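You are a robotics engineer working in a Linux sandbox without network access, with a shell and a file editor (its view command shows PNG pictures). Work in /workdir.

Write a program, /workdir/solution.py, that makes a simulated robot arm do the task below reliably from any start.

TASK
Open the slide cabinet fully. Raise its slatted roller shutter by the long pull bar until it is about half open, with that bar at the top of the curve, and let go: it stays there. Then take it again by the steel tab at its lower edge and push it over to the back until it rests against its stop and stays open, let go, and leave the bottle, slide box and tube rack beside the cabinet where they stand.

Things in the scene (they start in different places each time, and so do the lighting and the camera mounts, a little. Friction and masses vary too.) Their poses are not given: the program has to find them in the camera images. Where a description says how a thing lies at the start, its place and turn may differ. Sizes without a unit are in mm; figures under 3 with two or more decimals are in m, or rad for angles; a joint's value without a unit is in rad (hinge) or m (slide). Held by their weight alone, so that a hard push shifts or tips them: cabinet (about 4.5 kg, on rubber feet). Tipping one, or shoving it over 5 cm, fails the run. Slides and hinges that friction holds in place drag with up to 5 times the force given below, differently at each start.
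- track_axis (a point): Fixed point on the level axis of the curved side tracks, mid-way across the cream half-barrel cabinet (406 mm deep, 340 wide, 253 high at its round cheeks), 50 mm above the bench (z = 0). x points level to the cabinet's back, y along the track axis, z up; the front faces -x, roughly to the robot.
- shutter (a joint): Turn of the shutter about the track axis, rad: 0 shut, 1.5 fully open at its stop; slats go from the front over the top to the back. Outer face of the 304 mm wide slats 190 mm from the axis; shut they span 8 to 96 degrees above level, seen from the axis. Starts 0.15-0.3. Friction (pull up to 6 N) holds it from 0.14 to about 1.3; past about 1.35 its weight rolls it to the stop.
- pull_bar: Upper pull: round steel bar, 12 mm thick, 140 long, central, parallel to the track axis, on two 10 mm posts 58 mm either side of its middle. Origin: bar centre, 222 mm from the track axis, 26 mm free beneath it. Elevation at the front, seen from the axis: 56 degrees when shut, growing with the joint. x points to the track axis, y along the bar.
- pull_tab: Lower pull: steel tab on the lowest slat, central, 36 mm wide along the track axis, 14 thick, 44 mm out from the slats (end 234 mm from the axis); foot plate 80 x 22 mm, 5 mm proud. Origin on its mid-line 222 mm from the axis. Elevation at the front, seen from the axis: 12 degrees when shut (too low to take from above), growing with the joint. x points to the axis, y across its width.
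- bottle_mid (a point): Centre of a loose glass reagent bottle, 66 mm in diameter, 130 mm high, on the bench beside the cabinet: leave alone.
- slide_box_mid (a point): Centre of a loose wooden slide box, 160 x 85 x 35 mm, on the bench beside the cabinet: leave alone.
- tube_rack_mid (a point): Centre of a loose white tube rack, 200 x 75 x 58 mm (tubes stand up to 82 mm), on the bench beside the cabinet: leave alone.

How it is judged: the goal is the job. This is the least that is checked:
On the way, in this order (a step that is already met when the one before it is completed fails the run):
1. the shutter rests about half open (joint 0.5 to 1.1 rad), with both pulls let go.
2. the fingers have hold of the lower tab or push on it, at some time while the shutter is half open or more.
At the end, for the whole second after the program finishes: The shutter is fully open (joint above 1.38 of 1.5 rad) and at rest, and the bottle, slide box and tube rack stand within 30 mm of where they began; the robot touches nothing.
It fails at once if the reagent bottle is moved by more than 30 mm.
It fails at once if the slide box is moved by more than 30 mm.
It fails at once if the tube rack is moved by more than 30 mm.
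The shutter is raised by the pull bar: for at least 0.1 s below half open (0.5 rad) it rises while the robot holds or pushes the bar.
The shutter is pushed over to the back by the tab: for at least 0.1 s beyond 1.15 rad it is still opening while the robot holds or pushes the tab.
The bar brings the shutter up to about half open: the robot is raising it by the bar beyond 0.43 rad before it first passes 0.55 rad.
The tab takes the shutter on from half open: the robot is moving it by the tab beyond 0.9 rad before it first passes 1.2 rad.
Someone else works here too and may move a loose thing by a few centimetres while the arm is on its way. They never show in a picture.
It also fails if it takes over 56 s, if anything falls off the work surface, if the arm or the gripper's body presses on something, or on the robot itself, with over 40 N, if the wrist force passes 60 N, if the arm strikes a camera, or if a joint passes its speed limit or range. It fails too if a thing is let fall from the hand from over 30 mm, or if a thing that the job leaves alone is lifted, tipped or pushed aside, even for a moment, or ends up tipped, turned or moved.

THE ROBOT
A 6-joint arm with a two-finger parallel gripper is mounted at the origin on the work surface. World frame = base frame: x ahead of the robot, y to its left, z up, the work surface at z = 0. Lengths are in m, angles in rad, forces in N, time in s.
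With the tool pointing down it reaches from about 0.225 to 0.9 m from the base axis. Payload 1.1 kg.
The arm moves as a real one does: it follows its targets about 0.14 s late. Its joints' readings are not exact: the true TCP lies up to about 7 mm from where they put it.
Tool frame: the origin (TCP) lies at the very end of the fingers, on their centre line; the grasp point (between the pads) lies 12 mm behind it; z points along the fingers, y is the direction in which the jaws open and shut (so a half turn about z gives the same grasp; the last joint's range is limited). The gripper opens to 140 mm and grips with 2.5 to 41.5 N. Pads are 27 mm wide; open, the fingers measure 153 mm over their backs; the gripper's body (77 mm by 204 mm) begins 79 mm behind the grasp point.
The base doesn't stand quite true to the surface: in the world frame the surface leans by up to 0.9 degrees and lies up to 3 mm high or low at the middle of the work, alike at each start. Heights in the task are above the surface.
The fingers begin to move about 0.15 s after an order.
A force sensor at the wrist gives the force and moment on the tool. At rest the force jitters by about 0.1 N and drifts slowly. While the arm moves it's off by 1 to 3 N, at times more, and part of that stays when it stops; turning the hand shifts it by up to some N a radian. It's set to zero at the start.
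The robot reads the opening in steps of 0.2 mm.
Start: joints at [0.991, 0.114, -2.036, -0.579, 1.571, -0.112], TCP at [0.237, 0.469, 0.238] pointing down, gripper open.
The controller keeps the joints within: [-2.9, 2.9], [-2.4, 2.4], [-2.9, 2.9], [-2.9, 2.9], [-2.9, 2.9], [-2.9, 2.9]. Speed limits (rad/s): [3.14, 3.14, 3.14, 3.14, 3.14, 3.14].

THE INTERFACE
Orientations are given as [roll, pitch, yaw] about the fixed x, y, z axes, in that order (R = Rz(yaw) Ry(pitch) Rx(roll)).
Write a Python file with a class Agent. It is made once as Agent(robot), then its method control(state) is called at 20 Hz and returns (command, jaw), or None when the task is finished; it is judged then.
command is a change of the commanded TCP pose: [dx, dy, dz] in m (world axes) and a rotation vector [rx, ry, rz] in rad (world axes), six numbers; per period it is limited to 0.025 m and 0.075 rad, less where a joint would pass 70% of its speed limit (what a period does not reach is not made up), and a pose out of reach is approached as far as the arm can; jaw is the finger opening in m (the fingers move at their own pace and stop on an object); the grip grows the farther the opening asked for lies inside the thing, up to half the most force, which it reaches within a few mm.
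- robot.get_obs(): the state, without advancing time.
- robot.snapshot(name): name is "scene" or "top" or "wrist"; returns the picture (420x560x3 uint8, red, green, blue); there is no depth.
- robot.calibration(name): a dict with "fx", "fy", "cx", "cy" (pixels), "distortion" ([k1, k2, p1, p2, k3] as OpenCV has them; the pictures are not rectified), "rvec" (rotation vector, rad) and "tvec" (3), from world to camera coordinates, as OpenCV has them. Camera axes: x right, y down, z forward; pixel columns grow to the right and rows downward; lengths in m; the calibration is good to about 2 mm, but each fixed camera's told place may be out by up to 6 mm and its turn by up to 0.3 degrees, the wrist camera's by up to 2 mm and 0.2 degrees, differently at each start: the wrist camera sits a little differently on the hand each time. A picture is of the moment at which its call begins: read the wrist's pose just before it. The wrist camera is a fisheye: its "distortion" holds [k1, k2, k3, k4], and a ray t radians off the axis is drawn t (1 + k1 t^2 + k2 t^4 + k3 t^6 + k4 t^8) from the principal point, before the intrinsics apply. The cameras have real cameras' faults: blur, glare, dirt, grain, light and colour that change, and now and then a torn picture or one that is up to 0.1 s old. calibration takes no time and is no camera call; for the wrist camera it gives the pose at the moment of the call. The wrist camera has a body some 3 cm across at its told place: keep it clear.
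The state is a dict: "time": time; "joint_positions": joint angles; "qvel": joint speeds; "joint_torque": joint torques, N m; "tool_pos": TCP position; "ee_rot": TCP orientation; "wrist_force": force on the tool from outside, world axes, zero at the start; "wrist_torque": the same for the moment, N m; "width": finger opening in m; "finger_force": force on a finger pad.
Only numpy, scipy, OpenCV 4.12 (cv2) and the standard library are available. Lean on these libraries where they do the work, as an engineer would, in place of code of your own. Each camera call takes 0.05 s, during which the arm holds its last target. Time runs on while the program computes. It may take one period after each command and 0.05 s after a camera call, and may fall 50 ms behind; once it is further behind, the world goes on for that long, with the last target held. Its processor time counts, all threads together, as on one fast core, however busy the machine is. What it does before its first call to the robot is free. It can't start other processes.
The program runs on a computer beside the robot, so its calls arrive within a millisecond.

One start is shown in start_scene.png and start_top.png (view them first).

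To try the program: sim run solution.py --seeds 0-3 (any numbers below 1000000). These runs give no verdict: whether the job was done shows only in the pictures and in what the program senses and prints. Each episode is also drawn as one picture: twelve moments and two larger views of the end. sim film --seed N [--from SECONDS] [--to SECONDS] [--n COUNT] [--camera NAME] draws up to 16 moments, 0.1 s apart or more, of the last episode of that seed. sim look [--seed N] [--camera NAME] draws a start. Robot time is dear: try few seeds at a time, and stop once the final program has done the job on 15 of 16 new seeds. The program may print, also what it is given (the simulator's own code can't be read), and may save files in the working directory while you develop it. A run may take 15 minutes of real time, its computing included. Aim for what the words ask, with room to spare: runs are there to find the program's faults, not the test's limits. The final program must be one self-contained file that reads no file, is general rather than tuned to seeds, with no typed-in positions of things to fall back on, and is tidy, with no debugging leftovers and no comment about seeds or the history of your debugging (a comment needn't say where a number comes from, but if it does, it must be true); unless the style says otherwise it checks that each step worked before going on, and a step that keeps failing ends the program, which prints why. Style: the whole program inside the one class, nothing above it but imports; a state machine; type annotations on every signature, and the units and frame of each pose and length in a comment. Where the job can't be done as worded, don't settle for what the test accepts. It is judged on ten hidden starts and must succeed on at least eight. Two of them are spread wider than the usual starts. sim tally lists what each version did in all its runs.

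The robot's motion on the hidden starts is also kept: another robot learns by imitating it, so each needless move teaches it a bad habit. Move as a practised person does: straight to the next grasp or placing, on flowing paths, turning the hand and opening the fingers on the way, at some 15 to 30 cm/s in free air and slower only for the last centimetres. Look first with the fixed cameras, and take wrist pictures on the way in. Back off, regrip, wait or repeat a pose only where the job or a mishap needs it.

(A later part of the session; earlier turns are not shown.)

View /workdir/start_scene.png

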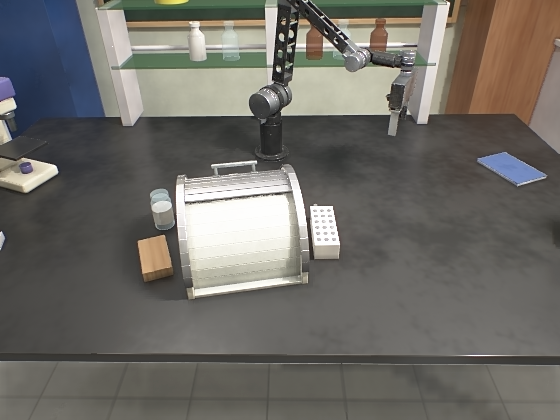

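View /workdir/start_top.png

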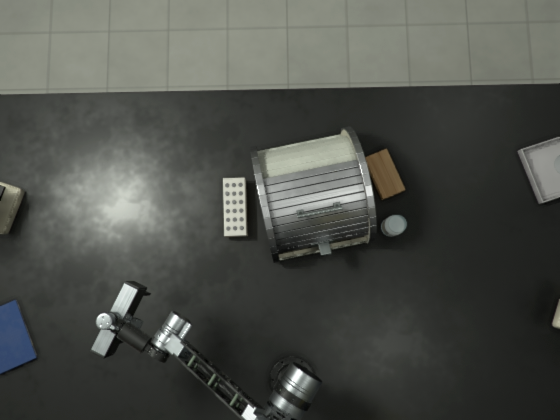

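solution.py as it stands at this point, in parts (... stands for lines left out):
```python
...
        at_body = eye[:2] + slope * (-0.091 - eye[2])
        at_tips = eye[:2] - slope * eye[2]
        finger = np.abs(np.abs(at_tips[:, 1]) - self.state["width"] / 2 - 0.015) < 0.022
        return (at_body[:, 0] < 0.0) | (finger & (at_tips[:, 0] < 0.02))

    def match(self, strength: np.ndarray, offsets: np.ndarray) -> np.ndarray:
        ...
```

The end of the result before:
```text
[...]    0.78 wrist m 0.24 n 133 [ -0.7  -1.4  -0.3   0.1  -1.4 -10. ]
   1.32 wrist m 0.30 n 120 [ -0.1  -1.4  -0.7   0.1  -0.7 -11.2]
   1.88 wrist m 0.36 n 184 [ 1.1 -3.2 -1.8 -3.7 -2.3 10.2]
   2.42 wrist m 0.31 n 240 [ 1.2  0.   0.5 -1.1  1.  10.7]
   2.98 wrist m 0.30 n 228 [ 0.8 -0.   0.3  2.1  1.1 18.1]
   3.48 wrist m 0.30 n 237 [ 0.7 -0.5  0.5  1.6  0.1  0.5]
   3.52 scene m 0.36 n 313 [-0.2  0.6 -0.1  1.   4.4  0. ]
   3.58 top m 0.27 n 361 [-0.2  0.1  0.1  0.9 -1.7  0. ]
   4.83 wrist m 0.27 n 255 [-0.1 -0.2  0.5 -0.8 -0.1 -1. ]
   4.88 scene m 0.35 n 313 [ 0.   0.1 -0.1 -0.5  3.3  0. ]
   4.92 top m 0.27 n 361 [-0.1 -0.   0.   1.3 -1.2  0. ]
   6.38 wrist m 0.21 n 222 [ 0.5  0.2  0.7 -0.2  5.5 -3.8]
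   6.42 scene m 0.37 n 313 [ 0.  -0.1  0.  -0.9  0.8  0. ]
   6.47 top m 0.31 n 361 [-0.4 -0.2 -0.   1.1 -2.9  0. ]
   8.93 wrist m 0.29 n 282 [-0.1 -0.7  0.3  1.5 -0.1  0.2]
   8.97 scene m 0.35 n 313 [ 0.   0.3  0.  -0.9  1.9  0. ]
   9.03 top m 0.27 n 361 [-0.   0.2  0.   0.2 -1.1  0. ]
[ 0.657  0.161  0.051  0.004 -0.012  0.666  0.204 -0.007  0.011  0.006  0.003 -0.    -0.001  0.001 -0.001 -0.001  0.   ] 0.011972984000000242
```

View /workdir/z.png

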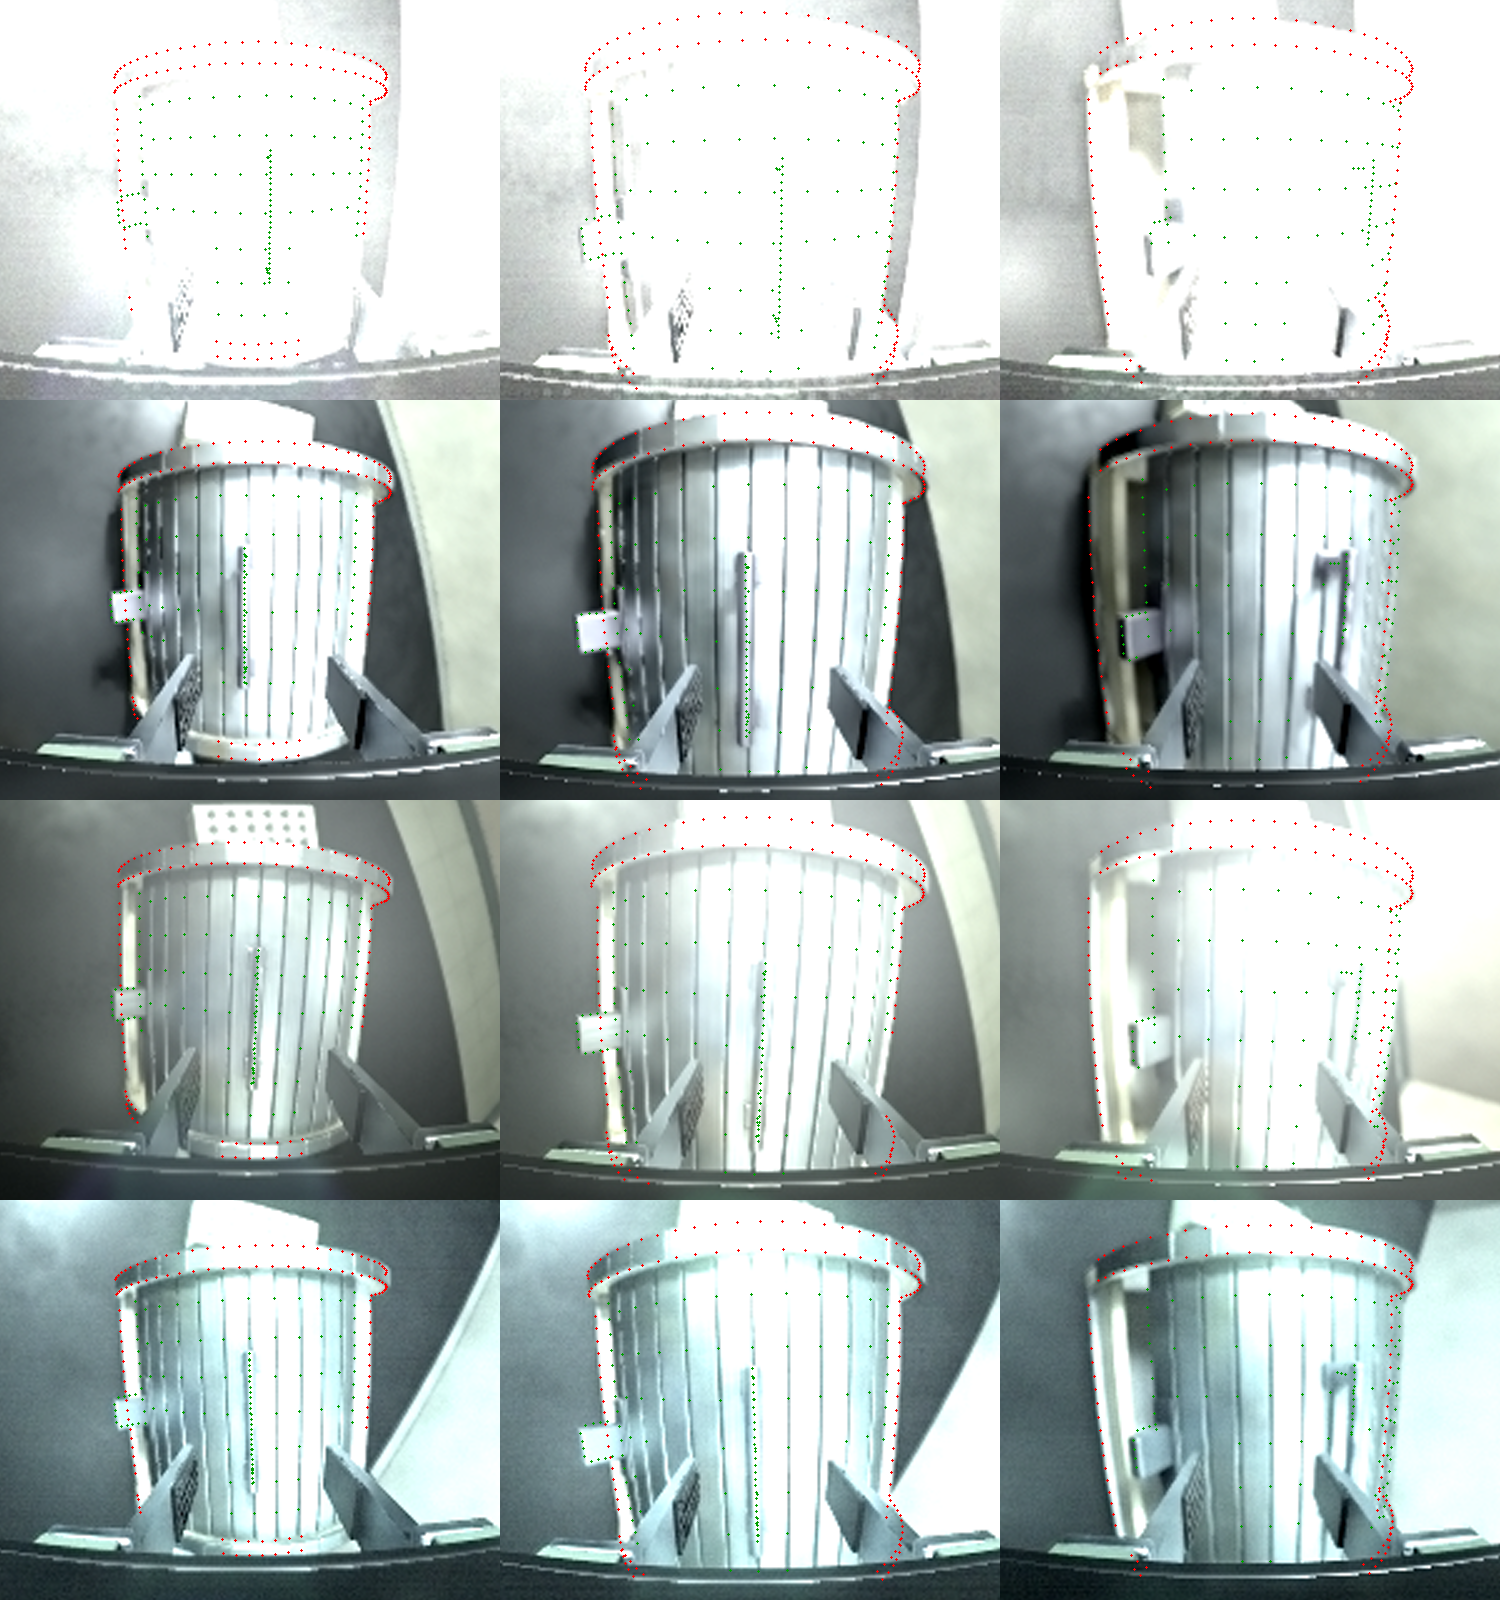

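```bash
cd /workdir; sed -i 's/(at_body\[:, 0\] < 0.0)/(at_body[:, 0] < 0.015)/' solution.py; sim run solution.py --seeds 0-1
```

```text
seed 0: ran (12.33 s, 0.28 s of it while the program computed)
  peaks (forces smoothed over 0.04 s; joint_speed as a share of its limit): {'wrist_N': 23.85, 'joint_speed': 0.57}
  printed:
    locate 0.3865348
    0.38 reach bar est [ 0.64  -0.092  0.055  0.008 -0.007  0.014  0.282] give [0. 0. 0.] F [-0.1 -0.1  0. ] w 0.13959
       1.18 scene m 0.38 n 305 [ 0.3  0.   0.1 -0.2  4.7  0. ]
       1.63 scene m 0.40 n 305 [ 0.2  0.   0.1 -0.1  3.4  0. ]
       2.08 scene m 0.38 n 305 [0.3 0.  0.1 0.1 2.6 0. ]
       2.53 scene m 0.38 n 305 [ 0.3  0.   0.  -0.2  1.4  0. ]
       2.78 wrist m 0.10 n 143 [-0.7 -0.9  0.3 -0.2  0.2  2.2]
       3.03 scene m 0.38 n 305 [ 0.   0.1  0.1  0.1 -0.6  0. ]
       3.28 wrist m 0.16 n 225 [-1.6 -3.3  0.8 -0.1  1.4 -6.6]
    3.58 grip bar est [ 0.641 -0.092  0.055  0.012 -0.018  0.014  0.294] give [0. 0. 0.] F [-0.1  0.5 -0.3] w 0.059994
    4.18 turn bar est [ 0.641 -0.092  0.055  0.012 -0.018  0.014  0.294] give [ 0.8  0.  -1. ] F [-0.5 -0.7 -1.1] w 0.011484
    5.18 release bar est [ 0.641 -0.092  0.055  0.012 -0.018  0.014  0.68 ] give [ 0.7  0.  -1. ] F [-1.2 -2.6 -4.8] w 0.011484
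    5.53 reach tab est [ 0.641 -0.092  0.055  0.012 -0.018  0.014  0.68 ] give [0. 0. 0.] F [-0.   0.6 -0.2] w 0.035046
       6.13 wrist m 0.10 n 223 [ 0.5 -2.5  0.5 -0.4 -1.  14. ]
       6.38 scene m 0.37 n 330 [0.2 0.  0.1 0.2 7.9 0. ]
       6.63 wrist m 0.12 n 172 [-2.  -1.8 -0.2 -0.1 -0.4 -1.8]
       6.88 scene m 0.37 n 331 [ 0.1  0.   0.1 -0.4  1.1  0. ]
    7.23 grip tab est [ 0.641 -0.092  0.055  0.013 -0.02   0.014  0.689] give [0. 0. 0.] F [-0.9  1.5  0.6] w 0.059994
    7.83 turn tab est [ 0.641 -0.092  0.055  0.013 -0.02   0.014  0.689] give [ 0.6  0.  -0.4] F [ 4.   0.9 -2.9] w 0.013859999999999999
    10.03 release tab est [ 0.641 -0.092  0.055  0.013 -0.02   0.014  1.5  ] give [-1.5  0.  -0.4] F [  1.2   3.1 -16. ] w 0.014058
    10.38 leave tab est [ 0.641 -0.092  0.055  0.013 -0.02   0.014  1.5  ] give [-1.5  0.  -0.4] F [0.2 0.7 0.8] w 0.037818
    10.93 verify tab est [ 0.641 -0.092  0.055  0.013 -0.02   0.014  1.5  ] give [-1.5  0.  -0.4] F [ 0.3 -0.6  1.5] w 0.059994
    verify 1.5250000000000004 0.2360234558582306 0.1953830122947693
    10.98 done tab est [ 0.641 -0.092  0.055  0.013 -0.02   0.014  1.5  ] give [-1.5  0.  -0.4] F [0.8 0.3 1.3] w 0.059994
    saved 641_-92
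seed 1: ran (11.82 s, 0.27 s of it while the program computed)
  peaks (forces smoothed over 0.04 s; joint_speed as a share of its limit): {'wrist_N': 21.97, 'joint_speed': 0.57}
  printed:
    locate 0.36781317
    0.37 reach bar est [ 0.654  0.168  0.051  0.005 -0.007  0.665  0.198] give [0. 0. 0.] F [-0.1 -0.2  0.2] w 0.13959
       1.17 scene m 0.35 n 313 [ 0.1  0.   0.1 -0.9  3.6  0. ]
       1.62 scene m 0.35 n 313 [ 0.1  0.   0.1 -0.2  2.2  0. ]
       2.07 scene m 0.36 n 313 [ 0.   0.   0.  -0.   1.6  0. ]
       2.32 wrist m 0.35 n 181 [ 0.3 -5.8  0.5 -1.  -1.  10.1]
       2.57 scene m 0.36 n 312 [ 0.  -0.   0.1  0.7  2.3  0. ]
       2.82 wrist m 0.31 n 216 [ 1.5 -0.4  0.1 -0.8 -3.5  2. ]
    3.07 grip bar est [ 0.656  0.161  0.051  0.006 -0.015  0.662  0.203] give [0. 0. 0.] F [-0.1  0.4 -1. ] w 0.059994
    3.67 turn bar est [ 0.656  0.161  0.051  0.006 -0.015  0.662  0.203] give [ 1.   0.  -0.7] F [ 5.5  1.1 -4.2] w 0.011484
    4.82 release bar est [ 0.656  0.161  0.051  0.006 -0.015  0.662  0.68 ] give [ 1.8 -0.  -0.7] F [-0.4  0.1 -4.6] w 0.011484
    5.17 reach tab est [ 0.656  0.161  0.051  0.006 -0.015  0.662  0.68 ] give [0. 0. 0.] F [-0.3  0.4 -0.3] w 0.035046
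       5.77 wrist m 0.20 n 223 [ 0.3  0.2  0.1  1.4  5.7 11.3]
       6.02 scene m 0.34 n 346 [-0.  -0.   0.1 -0.1 -6.   0. ]
       6.27 wrist m 0.22 n 181 [ 0.5  0.2  0.1 -0.5  0.1 -4.6]
       6.52 scene m 0.35 n 346 [-0.1 -0.1 -0.   0.3 -0.4  0. ]
    6.77 grip tab est [ 0.657  0.162  0.052  0.006 -0.016  0.663  0.679] give [0. 0. 0.] F [ 0.2 -0.7 -0.9] w 0.059994
    7.37 turn tab est [ 0.657  0.162  0.052  0.006 -0.016  0.663  0.679] give [0. 0. 0.] F [-0.2 -0.2 -1.4] w 0.013859999999999999
    9.52 release tab est [ 0.657  0.162  0.052  0.006 -0.016  0.663  1.5  ] give [0.6 0.4 0. ] F [ -0.9   1.5 -12.9] w 0.014058
    9.87 leave tab est [ 0.657  0.162  0.052  0.006 -0.016  0.663  1.5  ] give [0.6 0.4 0. ] F [-1.1 -0.7  0.3] w 0.037818
    10.42 verify tab est [ 0.657  0.162  0.052  0.006 -0.016  0.663  1.5  ] give [0.6 0.4 0. ] F [-1.2 -0.3 -0.2] w 0.059994
    verify 1.5000000000000004 0.19354841113090515 0.1336677521467209
    10.47 done tab est [ 0.657  0.162  0.052  0.006 -0.016  0.663  1.5  ] give [0.6 0.4 0. ] F [-0.6 -1.   0.1] w 0.059994
    saved 657_162
seed 0 drawn, picture: /workdir/pics/film_30_0.png
seed 1 drawn, picture: /workdir/pics/film_30_1.png
2 run
```

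View /workdir/pics/film_30_1.png

```bash
cd /workdir; cat > lg.py <<'E'
import pickle,sys,numpy as np
np.set_printoptions(suppress=True,linewidth=200)
L,P=pickle.load(open(f'runs/{sys.argv[1]}.pkl','rb')); t0,t1=map(float,sys.argv[2:4])
for a,b in zip(L,L[1:]):
    if t0<=b['time']<=t1: print(f"{b['time']:.2f} {b['phase']:7s} q{b['aim'][6]:.3f} v{np.linalg.norm(b['tool_pos']-a['tool_pos'])/(b['time']-a['time']):.2f} err{np.linalg.norm(b['tool_pos']-b['target'])*1e3:.1f} w{b['width']*1e3:.1f} ff{b['finger_force']:.1f}",b['lf'].round(1),(b['give']*1e3).round(1),b['tool_pos'].round(3))
E
python3 lg.py 641_-92 0 11
```

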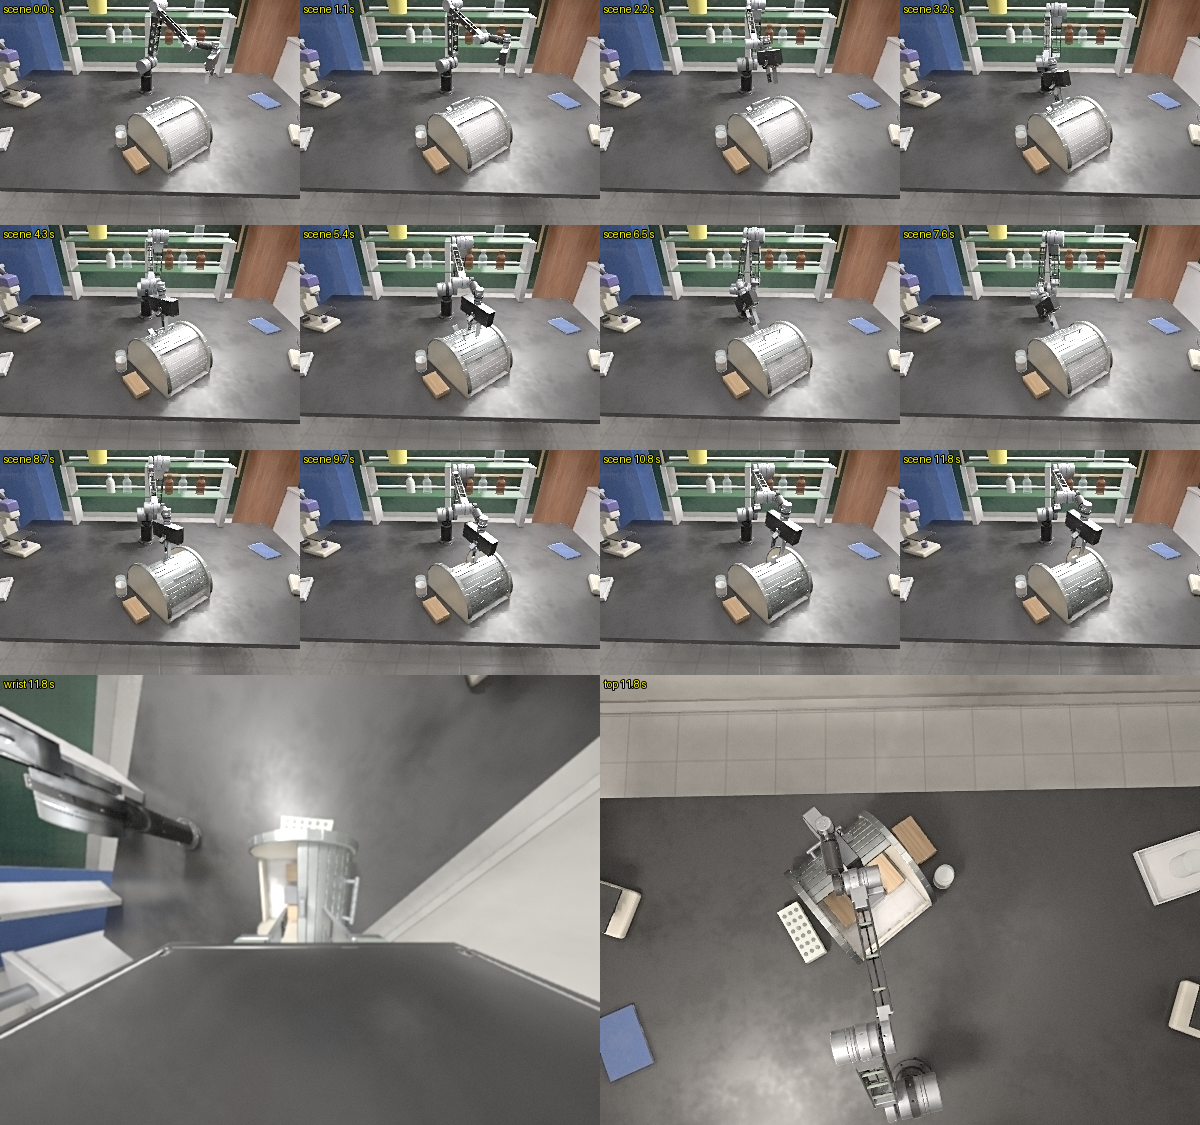

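```text
0.43 reach   q0.282 v0.00 err0.0 w139.6 ff0.0 [-0.1  0.1 -0.1] [0. 0. 0.] [0.236 0.468 0.237]
0.48 reach   q0.282 v0.00 err2.3 w139.6 ff0.0 [-0.2 -0.3  0. ] [0. 0. 0.] [0.236 0.468 0.237]
0.53 reach   q0.282 v0.00 err6.6 w139.6 ff0.0 [-0.5  0.6 -0.7] [0. 0. 0.] [0.236 0.468 0.237]
0.58 reach   q0.282 v0.03 err12.1 w134.8 ff0.0 [-0.1  0.7 -1.3] [0. 0. 0.] [0.237 0.467 0.238]
0.63 reach   q0.282 v0.06 err17.9 w126.1 ff0.0 [-0.3  1.1 -0.5] [0. 0. 0.] [0.239 0.465 0.24 ]
0.68 reach   q0.282 v0.11 err23.8 w116.0 ff0.0 [ 0.9  0.5 -1. ] [0. 0. 0.] [0.241 0.461 0.242]
0.73 reach   q0.282 v0.15 err29.6 w105.3 ff0.0 [ 0.2 -0.8 -0.7] [0. 0. 0.] [0.245 0.455 0.246]
0.78 reach   q0.282 v0.20 err33.2 w94.6 ff0.0 [ 0.6  0.1 -0.6] [0. 0. 0.] [0.249 0.447 0.25 ]
0.83 reach   q0.282 v0.24 err34.9 w83.8 ff0.0 [ 0.4 -1.  -0.3] [0. 0. 0.] [0.255 0.438 0.255]
0.88 reach   q0.282 v0.26 err35.6 w72.9 ff0.0 [-0.6 -0.8  0.2] [0. 0. 0.] [0.261 0.428 0.26 ]
0.93 reach   q0.282 v0.27 err35.9 w64.5 ff0.0 [-1.5 -0.4  0.7] [0. 0. 0.] [0.267 0.417 0.266]
0.98 reach   q0.282 v0.27 err35.9 w61.6 ff0.0 [-0.4 -0.7 -0.3] [0. 0. 0.] [0.273 0.407 0.271]
1.03 reach   q0.282 v0.27 err35.9 w60.6 ff0.0 [1.5 1.4 2.1] [0. 0. 0.] [0.279 0.396 0.276]
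1.08 reach   q0.282 v0.27 err35.9 w60.2 ff0.0 [0.8 1.5 0.7] [0. 0. 0.] [0.285 0.384 0.28 ]
1.13 reach   q0.282 v0.27 err36.0 w60.0 ff0.0 [-0.6  0.4  1.2] [0. 0. 0.] [0.291 0.373 0.285]
1.18 reach   q0.282 v0.27 err42.7 w60.0 ff0.0 [ 0.  -1.   0.5] [0. 0. 0.] [0.298 0.362 0.289]
1.28 reach   q0.284 v0.28 err34.9 w60.0 ff0.0 [ 1.  -0.9 -0.7] [0. 0. 0.] [0.31  0.338 0.298]
1.33 reach   q0.285 v0.23 err36.7 w60.0 ff0.0 [-0.1  1.  -1.9] [0. 0. 0.] [0.316 0.328 0.301]
1.38 reach   q0.285 v0.27 err37.0 w60.0 ff0.0 [-0.2  1.6  1.5] [0. 0. 0.] [0.322 0.317 0.304]
1.43 reach   q0.286 v0.28 err36.7 w60.0 ff0.0 [-1.  -2.2  0.7] [0. 0. 0.] [0.328 0.305 0.308]
1.48 reach   q0.286 v0.27 err36.5 w60.0 ff0.0 [0.8 0.5 0.9] [0. 0. 0.] [0.334 0.294 0.311]
1.53 reach   q0.286 v0.27 err36.4 w60.0 ff0.0 [-0.4  0.8 -1.1] [0. 0. 0.] [0.34  0.282 0.315]
1.58 reach   q0.287 v0.27 err36.4 w60.0 ff0.0 [ 0.6  0.6 -0. ] [0. 0. 0.] [0.346 0.27  0.318]
1.63 reach   q0.287 v0.27 err43.1 w60.0 ff0.0 [ 1.3 -0.3  0.6] [0. 0. 0.] [0.353 0.258 0.32 ]
1.73 reach   q0.288 v0.28 err35.3 w60.0 ff0.0 [-0.7 -0.4  1.2] [0. 0. 0.] [0.365 0.234 0.326]
1.78 reach   q0.289 v0.23 err37.2 w60.0 ff0.0 [-0.4  1.  -3.3] [0. 0. 0.] [0.371 0.224 0.328]
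1.83 reach   q0.289 v0.27 err37.4 w60.0 ff0.0 [-0.2 -0.4  0.5] [0. 0. 0.] [0.377 0.212 0.331]
1.88 reach   q0.290 v0.28 err37.1 w60.0 ff0.0 [-0.8 -1.   0.9] [0. 0. 0.] [0.384 0.2   0.333]
1.93 reach   q0.290 v0.28 err36.8 w60.0 ff0.0 [ 0.1 -0.3  1.8] [0. 0. 0.] [0.39  0.188 0.335]
1.98 reach   q0.290 v0.27 err36.7 w60.0 ff0.0 [ 0.4 -1.  -0.5] [0. 0. 0.] [0.396 0.177 0.337]
2.03 reach   q0.290 v0.27 err36.7 w60.0 ff0.0 [-0.2  0.6  1.3] [0. 0. 0.] [0.403 0.165 0.339]
2.08 reach   q0.290 v0.27 err43.5 w60.0 ff0.0 [ 0.2 -0.1 -1.3] [0. 0. 0.] [0.409 0.153 0.34 ]
2.18 reach   q0.291 v0.28 err35.6 w60.0 ff0.0 [-0.3 -0.7 -1.6] [0. 0. 0.] [0.422 0.128 0.344]
2.23 reach   q0.292 v0.23 err37.6 w60.0 ff0.0 [ 0.6  1.4 -0.2] [0. 0. 0.] [0.428 0.118 0.345]
2.28 reach   q0.292 v0.27 err37.9 w60.0 ff0.0 [0.3 0.9 1.3] [0. 0. 0.] [0.434 0.106 0.346]
2.33 reach   q0.292 v0.28 err37.7 w60.0 ff0.0 [0.2 1.4 0.5] [0. 0. 0.] [0.441 0.094 0.346]
2.38 reach   q0.292 v0.27 err37.6 w60.0 ff0.0 [-0.8 -2.2 -1.4] [0. 0. 0.] [0.447 0.082 0.346]
2.43 reach   q0.293 v0.27 err37.6 w60.0 ff0.0 [-1.7 -0.2  0. ] [0. 0. 0.] [0.454 0.071 0.346]
2.48 reach   q0.293 v0.27 err37.6 w60.0 ff0.0 [ 0.5 -0.7 -0.9] [0. 0. 0.] [0.46  0.059 0.346]
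2.53 reach   q0.293 v0.27 err44.4 w60.0 ff0.0 [ 1.7 -0.3 -2.7] [0. 0. 0.] [0.467 0.047 0.345]
2.63 reach   q0.293 v0.28 err36.4 w60.0 ff0.0 [-0.2 -1.3  1.3] [0. 0. 0.] [0.481 0.023 0.343]
2.68 reach   q0.294 v0.23 err38.4 w60.0 ff0.0 [-0.9  1.1 -0.3] [0. 0. 0.] [0.487 0.013 0.342]
2.73 reach   q0.294 v0.26 err38.7 w60.0 ff0.0 [-1.8  1.3  1.1] [0. 0. 0.] [0.494 0.002 0.34 ]
2.78 reach   q0.294 v0.28 err45.2 w60.0 ff0.0 [-1.6 -0.2  1.4] [0. 0. 0.] [ 0.501 -0.01   0.338]
2.88 reach   q0.294 v0.29 err36.3 w60.0 ff0.0 [ 1.2 -2.9  0.6] [0. 0. 0.] [ 0.516 -0.033  0.331]
2.93 reach   q0.294 v0.23 err36.1 w60.0 ff0.0 [ 1.1  1.5 -0.3] [0. 0. 0.] [ 0.523 -0.042  0.327]
2.98 reach   q0.294 v0.25 err34.0 w60.0 ff0.0 [ 1.5 -1.6  0.3] [0. 0. 0.] [ 0.529 -0.052  0.323]
3.03 reach   q0.294 v0.25 err35.6 w60.0 ff0.0 [ 2. -1.  1.] [0. 0. 0.] [ 0.536 -0.061  0.318]
3.13 reach   q0.294 v0.23 err24.2 w60.0 ff0.0 [-1.3  0.1 -0.4] [0. 0. 0.] [ 0.548 -0.076  0.305]
3.18 reach   q0.294 v0.17 err21.7 w60.0 ff0.0 [-0.9  0.  -0.8] [0. 0. 0.] [ 0.552 -0.081  0.299]
3.23 reach   q0.294 v0.16 err18.9 w60.0 ff0.0 [-0.9 -0.3  0.1] [0. 0. 0.] [ 0.556 -0.085  0.293]
3.28 reach   q0.294 v0.14 err17.6 w60.0 ff0.0 [-0.6 -0.   0.1] [0. 0. 0.] [ 0.56  -0.088  0.288]
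3.38 reach   q0.294 v0.11 err11.4 w60.0 ff0.0 [-1.3  0.2 -0.8] [0. 0. 0.] [ 0.565 -0.092  0.279]
3.43 reach   q0.294 v0.07 err11.2 w60.0 ff0.0 [ 0.4  0.8 -0.3] [0. 0. 0.] [ 0.567 -0.093  0.275]
3.48 reach   q0.294 v0.07 err11.4 w60.0 ff0.0 [-0.3  1.4 -0.5] [0. 0. 0.] [ 0.569 -0.093  0.273]
3.53 reach   q0.294 v0.07 err11.6 w60.0 ff0.0 [-1.3  0.9 -0. ] [0. 0. 0.] [ 0.57  -0.094  0.27 ]
3.58 reach   q0.294 v0.07 err11.8 w60.0 ff0.0 [-0.1  0.5 -0.3] [0. 0. 0.] [ 0.572 -0.094  0.267]
3.63 grip    q0.294 v0.07 err9.6 w60.0 ff0.0 [-1.2  0.5 -1.4] [0. 0. 0.] [ 0.574 -0.095  0.264]
3.68 grip    q0.294 v0.07 err6.0 w60.0 ff0.0 [-0.3  0.6 -0.2] [0. 0. 0.] [ 0.575 -0.095  0.26 ]
3.73 grip    q0.294 v0.06 err3.2 w60.0 ff0.0 [-0.7  0.6 -0.4] [0. 0. 0.] [ 0.575 -0.095  0.258]
3.78 grip    q0.294 v0.03 err1.6 w60.0 ff0.0 [-0.4  0.3 -0.4] [0. 0. 0.] [ 0.575 -0.095  0.256]
3.83 grip    q0.294 v0.01 err1.2 w55.2 ff0.0 [-0.3  0.5 -0.3] [0. 0. 0.] [ 0.575 -0.095  0.256]
3.88 grip    q0.294 v0.00 err1.4 w46.5 ff0.0 [-0.2  0.6 -0.2] [0. 0. 0.] [ 0.576 -0.096  0.256]
3.93 grip    q0.294 v0.00 err1.5 w36.4 ff0.0 [-0.6  0.7 -0.7] [0. 0. 0.] [ 0.576 -0.096  0.256]
3.98 grip    q0.294 v0.00 err1.6 w25.7 ff0.0 [-0.1  0.6 -0.4] [0. 0. 0.] [ 0.576 -0.095  0.256]
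4.03 grip    q0.294 v0.02 err1.0 w15.0 ff3.2 [ 6.5  0.8 -7.7] [0. 0. 0.] [ 0.575 -0.096  0.255]
4.08 grip    q0.294 v0.00 err0.7 w11.5 ff20.8 [ 3.9  0.3 -4.3] [ 0.4  0.  -0.6] [ 0.575 -0.096  0.255]
4.13 grip    q0.294 v0.00 err0.8 w11.5 ff20.8 [ 3.7 -0.  -3.6] [ 0.6  0.  -0.8] [ 0.575 -0.096  0.255]
4.18 grip    q0.294 v0.00 err0.9 w11.5 ff20.8 [-0.5 -0.7 -1.1] [ 0.8  0.  -1. ] [ 0.575 -0.096  0.255]
4.23 turn    q0.294 v0.00 err0.9 w11.5 ff20.8 [-3.7 -1.6  1.6] [ 0.8  0.  -1. ] [ 0.575 -0.096  0.255]
4.28 turn    q0.299 v0.00 err0.3 w11.5 ff20.8 [-4.9 -2.   1.8] [ 0.7  0.  -1. ] [ 0.575 -0.096  0.255]
4.33 turn    q0.309 v0.00 err2.4 w11.5 ff20.8 [-3.1 -2.1  1.5] [ 0.5  0.  -1. ] [ 0.575 -0.095  0.255]
4.38 turn    q0.324 v0.00 err5.6 w11.5 ff20.8 [-0.9 -1.6 -2.4] [ 0.5  0.  -1. ] [ 0.575 -0.096  0.255]
4.43 turn    q0.344 v0.01 err9.4 w11.5 ff20.8 [ 4.5 -1.  -8.2] [ 0.5  0.  -1. ] [ 0.575 -0.096  0.255]
4.48 turn    q0.369 v0.04 err12.8 w11.5 ff20.8 [ 2.5 -0.8 -8.2] [ 0.7  0.  -1. ] [ 0.577 -0.095  0.256]
4.53 turn    q0.396 v0.07 err15.3 w11.5 ff20.8 [ 1.8 -0.2 -7.6] [ 0.7  0.  -1. ] [ 0.58  -0.095  0.257]
4.58 turn    q0.424 v0.09 err16.6 w11.5 ff20.8 [ 1.5 -1.2 -7.4] [ 0.7  0.  -1. ] [ 0.584 -0.095  0.258]
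4.63 turn    q0.451 v0.10 err17.2 w11.5 ff20.8 [ 0.8 -0.7 -6.5] [ 0.7  0.  -1. ] [ 0.59  -0.095  0.259]
4.68 turn    q0.479 v0.11 err17.3 w11.5 ff20.8 [ 1.8 -3.  -7.7] [ 0.7  0.  -1. ] [ 0.595 -0.095  0.261]
4.73 turn    q0.506 v0.12 err17.3 w11.5 ff20.8 [ 1.4 -1.8 -6.1] [ 0.7  0.  -1. ] [ 0.601 -0.095  0.262]
4.78 turn    q0.534 v0.12 err17.3 w11.5 ff20.8 [-0.1 -1.8 -7.3] [ 0.7  0.  -1. ] [ 0.606 -0.095  0.263]
4.83 turn    q0.561 v0.12 err17.2 w11.5 ff20.8 [-0.6 -1.3 -6.5] [ 0.7  0.  -1. ] [ 0.612 -0.095  0.264]
4.88 turn    q0.589 v0.12 err17.2 w11.5 ff20.8 [ 0.4 -2.1 -5.9] [ 0.7  0.  -1. ] [ 0.618 -0.095  0.264]
4.93 turn    q0.615 v0.12 err16.9 w11.5 ff20.8 [-0.  -0.  -5.2] [ 0.7  0.  -1. ] [ 0.624 -0.095  0.265]
4.98 turn    q0.637 v0.12 err15.8 w11.5 ff20.8 [-0.1 -1.2 -4.7] [ 0.7  0.  -1. ] [ 0.63  -0.095  0.265]
5.03 turn    q0.655 v0.11 err14.0 w11.5 ff20.8 [-1.6 -1.6 -5.2] [ 0.7  0.  -1. ] [ 0.635 -0.095  0.265]
5.08 turn    q0.669 v0.10 err11.7 w11.5 ff20.8 [-2.  -1.5 -5.2] [ 0.7  0.  -1. ] [ 0.64  -0.095  0.265]
5.13 turn    q0.678 v0.09 err9.2 w11.5 ff20.8 [-2.2 -1.7 -6.4] [ 0.7  0.  -1. ] [ 0.645 -0.095  0.265]
5.18 turn    q0.682 v0.07 err6.5 w11.5 ff20.8 [-1.2 -2.6 -4.8] [ 0.7  0.  -1. ] [ 0.648 -0.095  0.265]
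5.23 release q0.682 v0.05 err3.8 w11.5 ff20.8 [-0.4 -2.1 -4.3] [ 0.7  0.  -1. ] [ 0.651 -0.095  0.265]
5.28 release q0.682 v0.03 err2.1 w11.5 ff20.8 [-1.  -1.8 -4.1] [ 0.7  0.  -1. ] [ 0.653 -0.095  0.265]
5.33 release q0.682 v0.02 err1.4 w11.5 ff20.8 [-1.5 -1.8 -4.6] [ 0.7  0.  -1. ] [ 0.653 -0.095  0.265]
5.38 release q0.682 v0.00 err1.3 w11.5 ff20.8 [-2.1 -1.9 -4.6] [ 0.7  0.  -1. ] [ 0.654 -0.095  0.265]
5.43 release q0.682 v0.03 err1.0 w16.2 ff0.0 [-0.5  1.1 -0.6] [ 0.7  0.  -1. ] [ 0.654 -0.094  0.266]
5.48 release q0.682 v0.03 err1.9 w24.9 ff0.0 [ 0.1  0.4 -0.4] [ 0.7  0.  -1. ] [ 0.655 -0.093  0.267]
5.53 release q0.682 v0.01 err2.6 w35.0 ff0.0 [-0.1  0.6 -0.1] [ 0.7  0.  -1. ] [ 0.656 -0.093  0.267]
5.58 reach   q0.682 v0.00 err2.7 w45.7 ff0.0 [ 0.1  0.7 -0.4] [0. 0. 0.] [ 0.656 -0.093  0.267]
5.63 reach   q0.681 v0.00 err1.6 w54.6 ff0.0 [ 0.   0.1 -0.2] [0. 0. 0.] [ 0.656 -0.093  0.267]
5.68 reach   q0.681 v0.00 err4.9 w58.2 ff0.0 [-0.2  0.2  0.3] [0. 0. 0.] [ 0.655 -0.093  0.267]
5.73 reach   q0.681 v0.01 err10.9 w59.4 ff0.0 [-0.4 -0.4  0.5] [0. 0. 0.] [ 0.655 -0.093  0.268]
5.78 reach   q0.680 v0.04 err17.5 w59.8 ff0.0 [-0.7 -1.  -0.1] [0. 0. 0.] [ 0.655 -0.093  0.27 ]
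5.83 reach   q0.680 v0.09 err23.6 w60.0 ff0.0 [-1.5 -0.4 -0.1] [0. 0. 0.] [ 0.654 -0.093  0.275]
5.88 reach   q0.680 v0.15 err29.1 w60.0 ff0.0 [ 0.2 -0.7  1.8] [0. 0. 0.] [ 0.653 -0.093  0.282]
5.93 reach   q0.680 v0.19 err32.9 w60.0 ff0.0 [-0.6  1.3  2.9] [0. 0. 0.] [ 0.649 -0.093  0.291]
5.98 reach   q0.680 v0.22 err36.0 w60.0 ff0.0 [0.1 0.7 1.9] [0. 0. 0.] [ 0.642 -0.093  0.299]
6.03 reach   q0.680 v0.24 err36.8 w60.0 ff0.0 [ 0.9 -0.1  0.1] [0. 0. 0.] [ 0.632 -0.094  0.306]
6.08 reach   q0.680 v0.25 err35.9 w60.0 ff0.0 [ 0.7  1.3 -1.2] [0. 0. 0.] [ 0.621 -0.094  0.311]
6.13 reach   q0.680 v0.25 err34.2 w60.0 ff0.0 [ 1.9 -0.5 -2.1] [0. 0. 0.] [ 0.608 -0.095  0.313]
6.23 reach   q0.680 v0.23 err21.9 w60.0 ff0.0 [ 2.1 -0.9 -3.5] [0. 0. 0.] [ 0.586 -0.095  0.312]
6.28 reach   q0.680 v0.15 err24.5 w60.0 ff0.0 [ 0.5  0.  -1.2] [0. 0. 0.] [ 0.578 -0.095  0.311]
6.33 reach   q0.680 v0.12 err28.0 w60.0 ff0.0 [ 0.9 -0.9  1. ] [0. 0. 0.] [ 0.572 -0.095  0.31 ]
6.38 reach   q0.680 v0.16 err29.7 w60.0 ff0.0 [-1.2 -0.2  0.4] [0. 0. 0.] [ 0.565 -0.095  0.307]
6.48 reach   q0.683 v0.19 err20.0 w60.0 ff0.0 [-0.  -0.3 -3. ] [0. 0. 0.] [ 0.548 -0.095  0.299]
6.53 reach   q0.685 v0.13 err22.7 w60.0 ff0.0 [-0.1 -0.5 -0.3] [0. 0. 0.] [ 0.542 -0.095  0.297]
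6.58 reach   q0.686 v0.11 err27.3 w60.0 ff0.0 [-0.3 -0.4  0.8] [0. 0. 0.] [ 0.537 -0.095  0.295]
6.63 reach   q0.686 v0.14 err30.5 w60.0 ff0.0 [-0.4  0.6  1. ] [0. 0. 0.] [ 0.531 -0.096  0.291]
6.73 reach   q0.687 v0.19 err22.7 w60.0 ff0.0 [-0.2 -0.1 -1.2] [0. 0. 0.] [ 0.516 -0.096  0.279]
6.78 reach   q0.687 v0.14 err23.1 w60.0 ff0.0 [-0.8  0.1 -0.1] [0. 0. 0.] [ 0.511 -0.096  0.274]
6.83 reach   q0.688 v0.12 err23.8 w60.0 ff0.0 [ 0.2 -0.   1.8] [0. 0. 0.] [ 0.508 -0.096  0.27 ]
6.88 reach   q0.688 v0.15 err24.5 w60.0 ff0.0 [0.6 0.6 2. ] [0. 0. 0.] [ 0.504 -0.096  0.263]
6.98 reach   q0.688 v0.15 err14.5 w60.0 ff0.0 [-0.9  0.7  0.4] [0. 0. 0.] [ 0.499 -0.096  0.249]
7.03 reach   q0.688 v0.11 err12.4 w60.0 ff0.0 [-1.1 -0.3  0.8] [0. 0. 0.] [ 0.499 -0.096  0.244]
7.08 reach   q0.689 v0.07 err12.0 w60.0 ff0.0 [-0.7  0.9  0.9] [0. 0. 0.] [ 0.499 -0.096  0.24 ]
7.13 reach   q0.689 v0.07 err11.8 w60.0 ff0.0 [0.3 0.8 0.6] [0. 0. 0.] [ 0.5   -0.096  0.237]
7.18 reach   q0.689 v0.07 err11.7 w60.0 ff0.0 [0.  1.1 0.7] [0. 0. 0.] [ 0.501 -0.096  0.233]
7.23 reach   q0.689 v0.07 err11.5 w60.0 ff0.0 [-0.9  1.5  0.6] [0. 0. 0.] [ 0.502 -0.096  0.23 ]
7.28 grip    q0.689 v0.07 err10.5 w60.0 ff0.0 [-1.1  0.6  0.5] [0. 0. 0.] [ 0.503 -0.096  0.227]
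7.33 grip    q0.689 v0.07 err7.0 w60.0 ff0.0 [-1.2  0.4  0.8] [0. 0. 0.] [ 0.505 -0.096  0.223]
7.38 grip    q0.689 v0.06 err3.8 w60.0 ff0.0 [-1.   0.7  0.8] [0. 0. 0.] [ 0.506 -0.096  0.22 ]
7.43 grip    q0.689 v0.04 err2.0 w60.0 ff0.0 [-1.1  1.   0.5] [0. 0. 0.] [ 0.507 -0.096  0.219]
7.48 grip    q0.689 v0.01 err1.4 w55.2 ff0.0 [-1.2  0.9  0.6] [0. 0. 0.] [ 0.507 -0.096  0.218]
7.53 grip    q0.689 v0.00 err1.5 w46.5 ff0.0 [-1.   0.8  0.7] [0. 0. 0.] [ 0.507 -0.095  0.218]
7.58 grip    q0.689 v0.00 err1.7 w36.4 ff0.0 [-1.1  0.7  1. ] [0. 0. 0.] [ 0.508 -0.095  0.218]
7.63 grip    q0.689 v0.00 err1.8 w25.7 ff0.0 [-0.8  0.6  0.8] [0. 0. 0.] [ 0.508 -0.095  0.218]
7.68 grip    q0.689 v0.02 err1.2 w15.0 ff1.9 [ 2.7  0.6 -3.7] [0. 0. 0.] [ 0.507 -0.096  0.218]
7.73 grip    q0.689 v0.00 err1.3 w13.9 ff20.8 [ 3.8  1.  -2.7] [ 0.1  0.  -0.2] [ 0.507 -0.096  0.218]
7.78 grip    q0.689 v0.00 err1.2 w13.9 ff20.8 [ 3.5  0.9 -3.1] [ 0.3  0.  -0.2] [ 0.507 -0.096  0.218]
7.83 grip    q0.689 v0.00 err1.2 w13.9 ff20.8 [ 4.   0.9 -2.9] [ 0.4  0.  -0.4] [ 0.507 -0.096  0.218]
7.88 turn    q0.689 v0.00 err1.2 w13.9 ff20.8 [ 3.9  0.5 -2.9] [ 0.6  0.  -0.4] [ 0.507 -0.096  0.218]
7.93 turn    q0.694 v0.00 err0.6 w13.9 ff20.8 [ 3.1  0.7 -2.3] [ 0.7  0.  -0.4] [ 0.507 -0.096  0.218]
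7.98 turn    q0.704 v0.00 err2.2 w13.9 ff20.8 [ 1.4  0.1 -0.7] [ 0.7  0.  -0.4] [ 0.507 -0.096  0.218]
8.03 turn    q0.719 v0.00 err5.4 w13.9 ff20.7 [ 9.7  1.1 -5.2] [ 0.7  0.  -0.4] [ 0.507 -0.096  0.218]
8.08 turn    q0.739 v0.02 err8.6 w13.9 ff20.8 [ 8.9  1.7 -4.1] [ 1.4  0.  -0.4] [ 0.508 -0.096  0.218]
8.13 turn    q0.764 v0.05 err11.6 w13.9 ff20.8 [ 8.1  1.6 -4.5] [ 1.9  0.  -0.4] [ 0.51  -0.096  0.22 ]
8.18 turn    q0.791 v0.07 err14.1 w13.9 ff20.8 [ 5.   2.8 -3.9] [ 2.4  0.  -0.4] [ 0.512 -0.095  0.222]
8.23 turn    q0.819 v0.08 err15.7 w13.9 ff20.9 [-0.6  2.  -2.2] [ 2.6  0.  -0.4] [ 0.516 -0.095  0.224]
8.28 turn    q0.846 v0.10 err16.6 w13.9 ff20.9 [-8.1  1.  -1.5] [ 2.6  0.  -0.4] [ 0.52  -0.095  0.227]
8.33 turn    q0.874 v0.10 err17.2 w13.9 ff20.9 [-9.9 -1.6 -0.7] [ 2.1  0.  -0.4] [ 0.524 -0.095  0.23 ]
8.38 turn    q0.901 v0.11 err17.4 w14.1 ff20.9 [-8.8 -0.5 -1.4] [ 1.4  0.  -0.4] [ 0.528 -0.095  0.233]
8.43 turn    q0.929 v0.12 err17.3 w13.9 ff20.9 [-7.  -0.7 -2.5] [ 0.8  0.  -0.4] [ 0.534 -0.095  0.236]
8.48 turn    q0.956 v0.12 err16.8 w13.9 ff20.8 [-2.7  0.5 -2.3] [ 0.4  0.  -0.4] [ 0.539 -0.095  0.239]
8.53 turn    q0.984 v0.12 err16.4 w13.9 ff20.8 [-0.4  2.6 -3.6] [ 0.4  0.  -0.4] [ 0.545 -0.095  0.242]
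8.58 turn    q1.011 v0.12 err16.1 w13.9 ff20.8 [ 1.4  2.3 -4.2] [ 0.4  0.  -0.4] [ 0.55  -0.095  0.245]
8.63 turn    q1.039 v0.12 err16.1 w13.9 ff20.8 [-1.9 -0.2 -3.4] [ 0.4  0.  -0.4] [ 0.555 -0.095  0.247]
8.68 turn    q1.066 v0.11 err16.4 w13.9 ff20.8 [-4.   0.1 -2.7] [ 0.4  0.  -0.4] [ 0.56  -0.095  0.249]
8.73 turn    q1.094 v0.11 err16.5 w13.9 ff20.8 [-3.2  1.1 -0.7] [ 0.3  0.  -0.4] [ 0.566 -0.095  0.251]
8.78 turn    q1.121 v0.12 err16.6 w13.9 ff20.8 [-4.4  1.2 -0.1] [ 0.3  0.  -0.4] [ 0.571 -0.095  0.253]
8.83 turn    q1.149 v0.12 err16.5 w13.9 ff20.8 [-4.7  1.3 -2.4] [ 0.2  0.  -0.4] [ 0.576 -0.095  0.255]
8.88 turn    q1.176 v0.12 err16.5 w13.9 ff20.8 [-4.   1.  -2.3] [-0.   0.  -0.4] [ 0.582 -0.095  0.257]
8.93 turn    q1.204 v0.12 err16.4 w13.9 ff20.8 [-2.3  1.3 -3.7] [-0.1  0.  -0.4] [ 0.588 -0.095  0.258]
8.98 turn    q1.231 v0.12 err16.4 w13.9 ff20.8 [-1.6  0.7 -2.1] [-0.1  0.  -0.4] [ 0.593 -0.095  0.259]
9.03 turn    q1.259 v0.12 err16.3 w13.9 ff20.8 [-0.4  0.3 -1.6] [-0.1  0.  -0.4] [ 0.599 -0.095  0.261]
9.08 turn    q1.286 v0.12 err16.3 w13.9 ff20.8 [-1.8  0.3 -2.8] [-0.1  0.  -0.4] [ 0.605 -0.094  0.262]
9.13 turn    q1.314 v0.12 err16.3 w13.9 ff20.8 [-2.2  0.6 -0.9] [-0.1  0.  -0.4] [ 0.61  -0.094  0.263]
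9.18 turn    q1.341 v0.12 err16.3 w13.9 ff20.8 [-3.1  0.7 -1.2] [-0.1  0.  -0.4] [ 0.616 -0.094  0.263]
9.23 turn    q1.369 v0.12 err16.3 w13.9 ff20.8 [-3.9  1.5 -1.4] [-0.1  0.  -0.4] [ 0.622 -0.094  0.264]
9.28 turn    q1.393 v0.12 err15.6 w13.9 ff20.8 [-3.6  0.8 -0.7] [-0.2  0.  -0.4] [ 0.628 -0.094  0.264]
9.33 turn    q1.414 v0.11 err14.3 w13.9 ff20.8 [-3.9  0.9 -0.1] [-0.3  0.  -0.4] [ 0.633 -0.094  0.264]
9.38 turn    q1.432 v0.11 err12.6 w13.9 ff20.8 [-2.1  0.8 -1. ] [-0.4  0.  -0.4] [ 0.639 -0.094  0.265]
9.43 turn    q1.446 v0.10 err10.7 w13.9 ff20.8 [-1.3  1.9 -0.8] [-0.4  0.  -0.4] [ 0.644 -0.094  0.265]
9.48 turn    q1.457 v0.08 err8.8 w13.9 ff20.8 [-1.3  1.1 -1.4] [-0.4  0.  -0.4] [ 0.648 -0.094  0.264]
9.53 turn    q1.464 v0.07 err6.8 w13.9 ff20.8 [-2.4  1.2 -0.4] [-0.4  0.  -0.4] [ 0.651 -0.094  0.264]
9.58 turn    q1.470 v0.06 err5.3 w13.9 ff20.8 [-1.8  1.1 -0.4] [-0.4  0.  -0.4] [ 0.654 -0.094  0.264]
9.63 turn    q1.476 v0.04 err4.4 w13.9 ff20.8 [-1.6  0.7  0.2] [-0.4  0.  -0.4] [ 0.656 -0.094  0.264]
9.68 turn    q1.482 v0.03 err4.1 w13.9 ff20.8 [-2.2  0.7 -0.3] [-0.4  0.  -0.4] [ 0.658 -0.094  0.264]
9.73 turn    q1.488 v0.03 err4.1 w13.9 ff20.8 [-3.7  0.8 -0.5] [-0.4  0.  -0.4] [ 0.659 -0.094  0.264]
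9.78 turn    q1.494 v0.02 err4.1 w13.9 ff20.8 [-4.4  0.9 -0.4] [-0.5  0.  -0.4] [ 0.66  -0.094  0.264]
9.83 turn    q1.500 v0.03 err4.1 w13.9 ff20.8 [-4.6  0.9 -0.3] [-0.6  0.  -0.4] [ 0.662 -0.094  0.263]
9.88 turn    q1.506 v0.03 err4.0 w13.9 ff20.8 [-5.4  0.6 -0.4] [-0.7  0.  -0.4] [ 0.663 -0.094  0.263]
9.93 turn    q1.512 v0.03 err3.9 w13.9 ff20.8 [-5.8  1.3 -0.7] [-1.   0.  -0.4] [ 0.664 -0.094  0.263]
9.98 turn    q1.518 v0.03 err3.9 w13.9 ff20.8 [-5.8  1.5 -1. ] [-1.3  0.  -0.4] [ 0.665 -0.094  0.263]
10.03 turn    q1.524 v0.00 err5.0 w14.1 ff20.9 [  1.2   3.1 -16. ] [-1.5  0.  -0.4] [ 0.666 -0.094  0.263]
10.08 release q1.524 v0.00 err5.0 w14.1 ff20.9 [  4.1   3.5 -23.2] [-1.5  0.  -0.4] [ 0.666 -0.094  0.263]
10.13 release q1.524 v0.01 err4.6 w14.3 ff20.9 [  2.9   2.8 -22.5] [-1.5  0.  -0.4] [ 0.666 -0.094  0.263]
10.18 release q1.524 v0.02 err3.7 w14.3 ff21.0 [  2.1   2.7 -19.5] [-1.5  0.  -0.4] [ 0.667 -0.094  0.263]
10.23 release q1.524 v0.01 err3.1 w14.3 ff21.0 [  2.6   2.6 -19.7] [-1.5  0.  -0.4] [ 0.668 -0.094  0.263]
10.28 release q1.524 v0.04 err2.1 w19.0 ff0.0 [-0.6  0.5  0.3] [-1.5  0.  -0.4] [ 0.669 -0.094  0.263]
10.33 release q1.524 v0.05 err3.2 w27.7 ff0.0 [0.1 0.5 1.7] [-1.5  0.  -0.4] [ 0.671 -0.094  0.265]
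10.38 release q1.524 v0.01 err3.9 w37.8 ff0.0 [0.2 0.7 0.8] [-1.5  0.  -0.4] [ 0.672 -0.094  0.265]
10.43 leave   q1.524 v0.00 err3.8 w48.5 ff0.0 [-0.1  0.6  1. ] [-1.5  0.  -0.4] [ 0.672 -0.094  0.265]
10.48 leave   q1.524 v0.00 err1.8 w56.0 ff0.0 [0.1 0.7 1.1] [-1.5  0.  -0.4] [ 0.672 -0.094  0.265]
10.53 leave   q1.524 v0.00 err3.8 w58.6 ff0.0 [0.1 0.6 1.1] [-1.5  0.  -0.4] [ 0.672 -0.094  0.265]
10.58 leave   q1.524 v0.01 err10.0 w59.6 ff0.0 [-0.3  0.5  0.7] [-1.5  0.  -0.4] [ 0.671 -0.094  0.265]
10.63 leave   q1.524 v0.04 err17.1 w59.8 ff0.0 [-0.6 -0.4  1.6] [-1.5  0.  -0.4] [ 0.671 -0.094  0.267]
10.68 leave   q1.524 v0.09 err23.8 w60.0 ff0.0 [0.5 0.3 1.4] [-1.5  0.  -0.4] [ 0.672 -0.094  0.271]
10.73 leave   q1.524 v0.15 err27.2 w60.0 ff0.0 [-0.6 -0.3  1.7] [-1.5  0.  -0.4] [ 0.673 -0.094  0.279]
10.78 leave   q1.524 v0.19 err26.6 w60.0 ff0.0 [-0.6 -0.8 -0.8] [-1.5  0.  -0.4] [ 0.675 -0.094  0.288]
10.83 leave   q1.524 v0.21 err23.4 w60.0 ff0.0 [-0.8 -0.3  0.5] [-1.5  0.  -0.4] [ 0.677 -0.094  0.298]
10.88 leave   q1.524 v0.20 err18.9 w60.0 ff0.0 [1.1 0.1 0.9] [-1.5  0.  -0.4] [ 0.678 -0.094  0.308]
10.93 leave   q1.524 v0.17 err13.8 w60.0 ff0.0 [ 0.3 -0.6  1.5] [-1.5  0.  -0.4] [ 0.68  -0.094  0.317]
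10.98 verify  q1.524 v0.14 err7.1 w60.0 ff0.0 [0.8 0.3 1.3] [-1.5  0.  -0.4] [ 0.681 -0.095  0.324]
```

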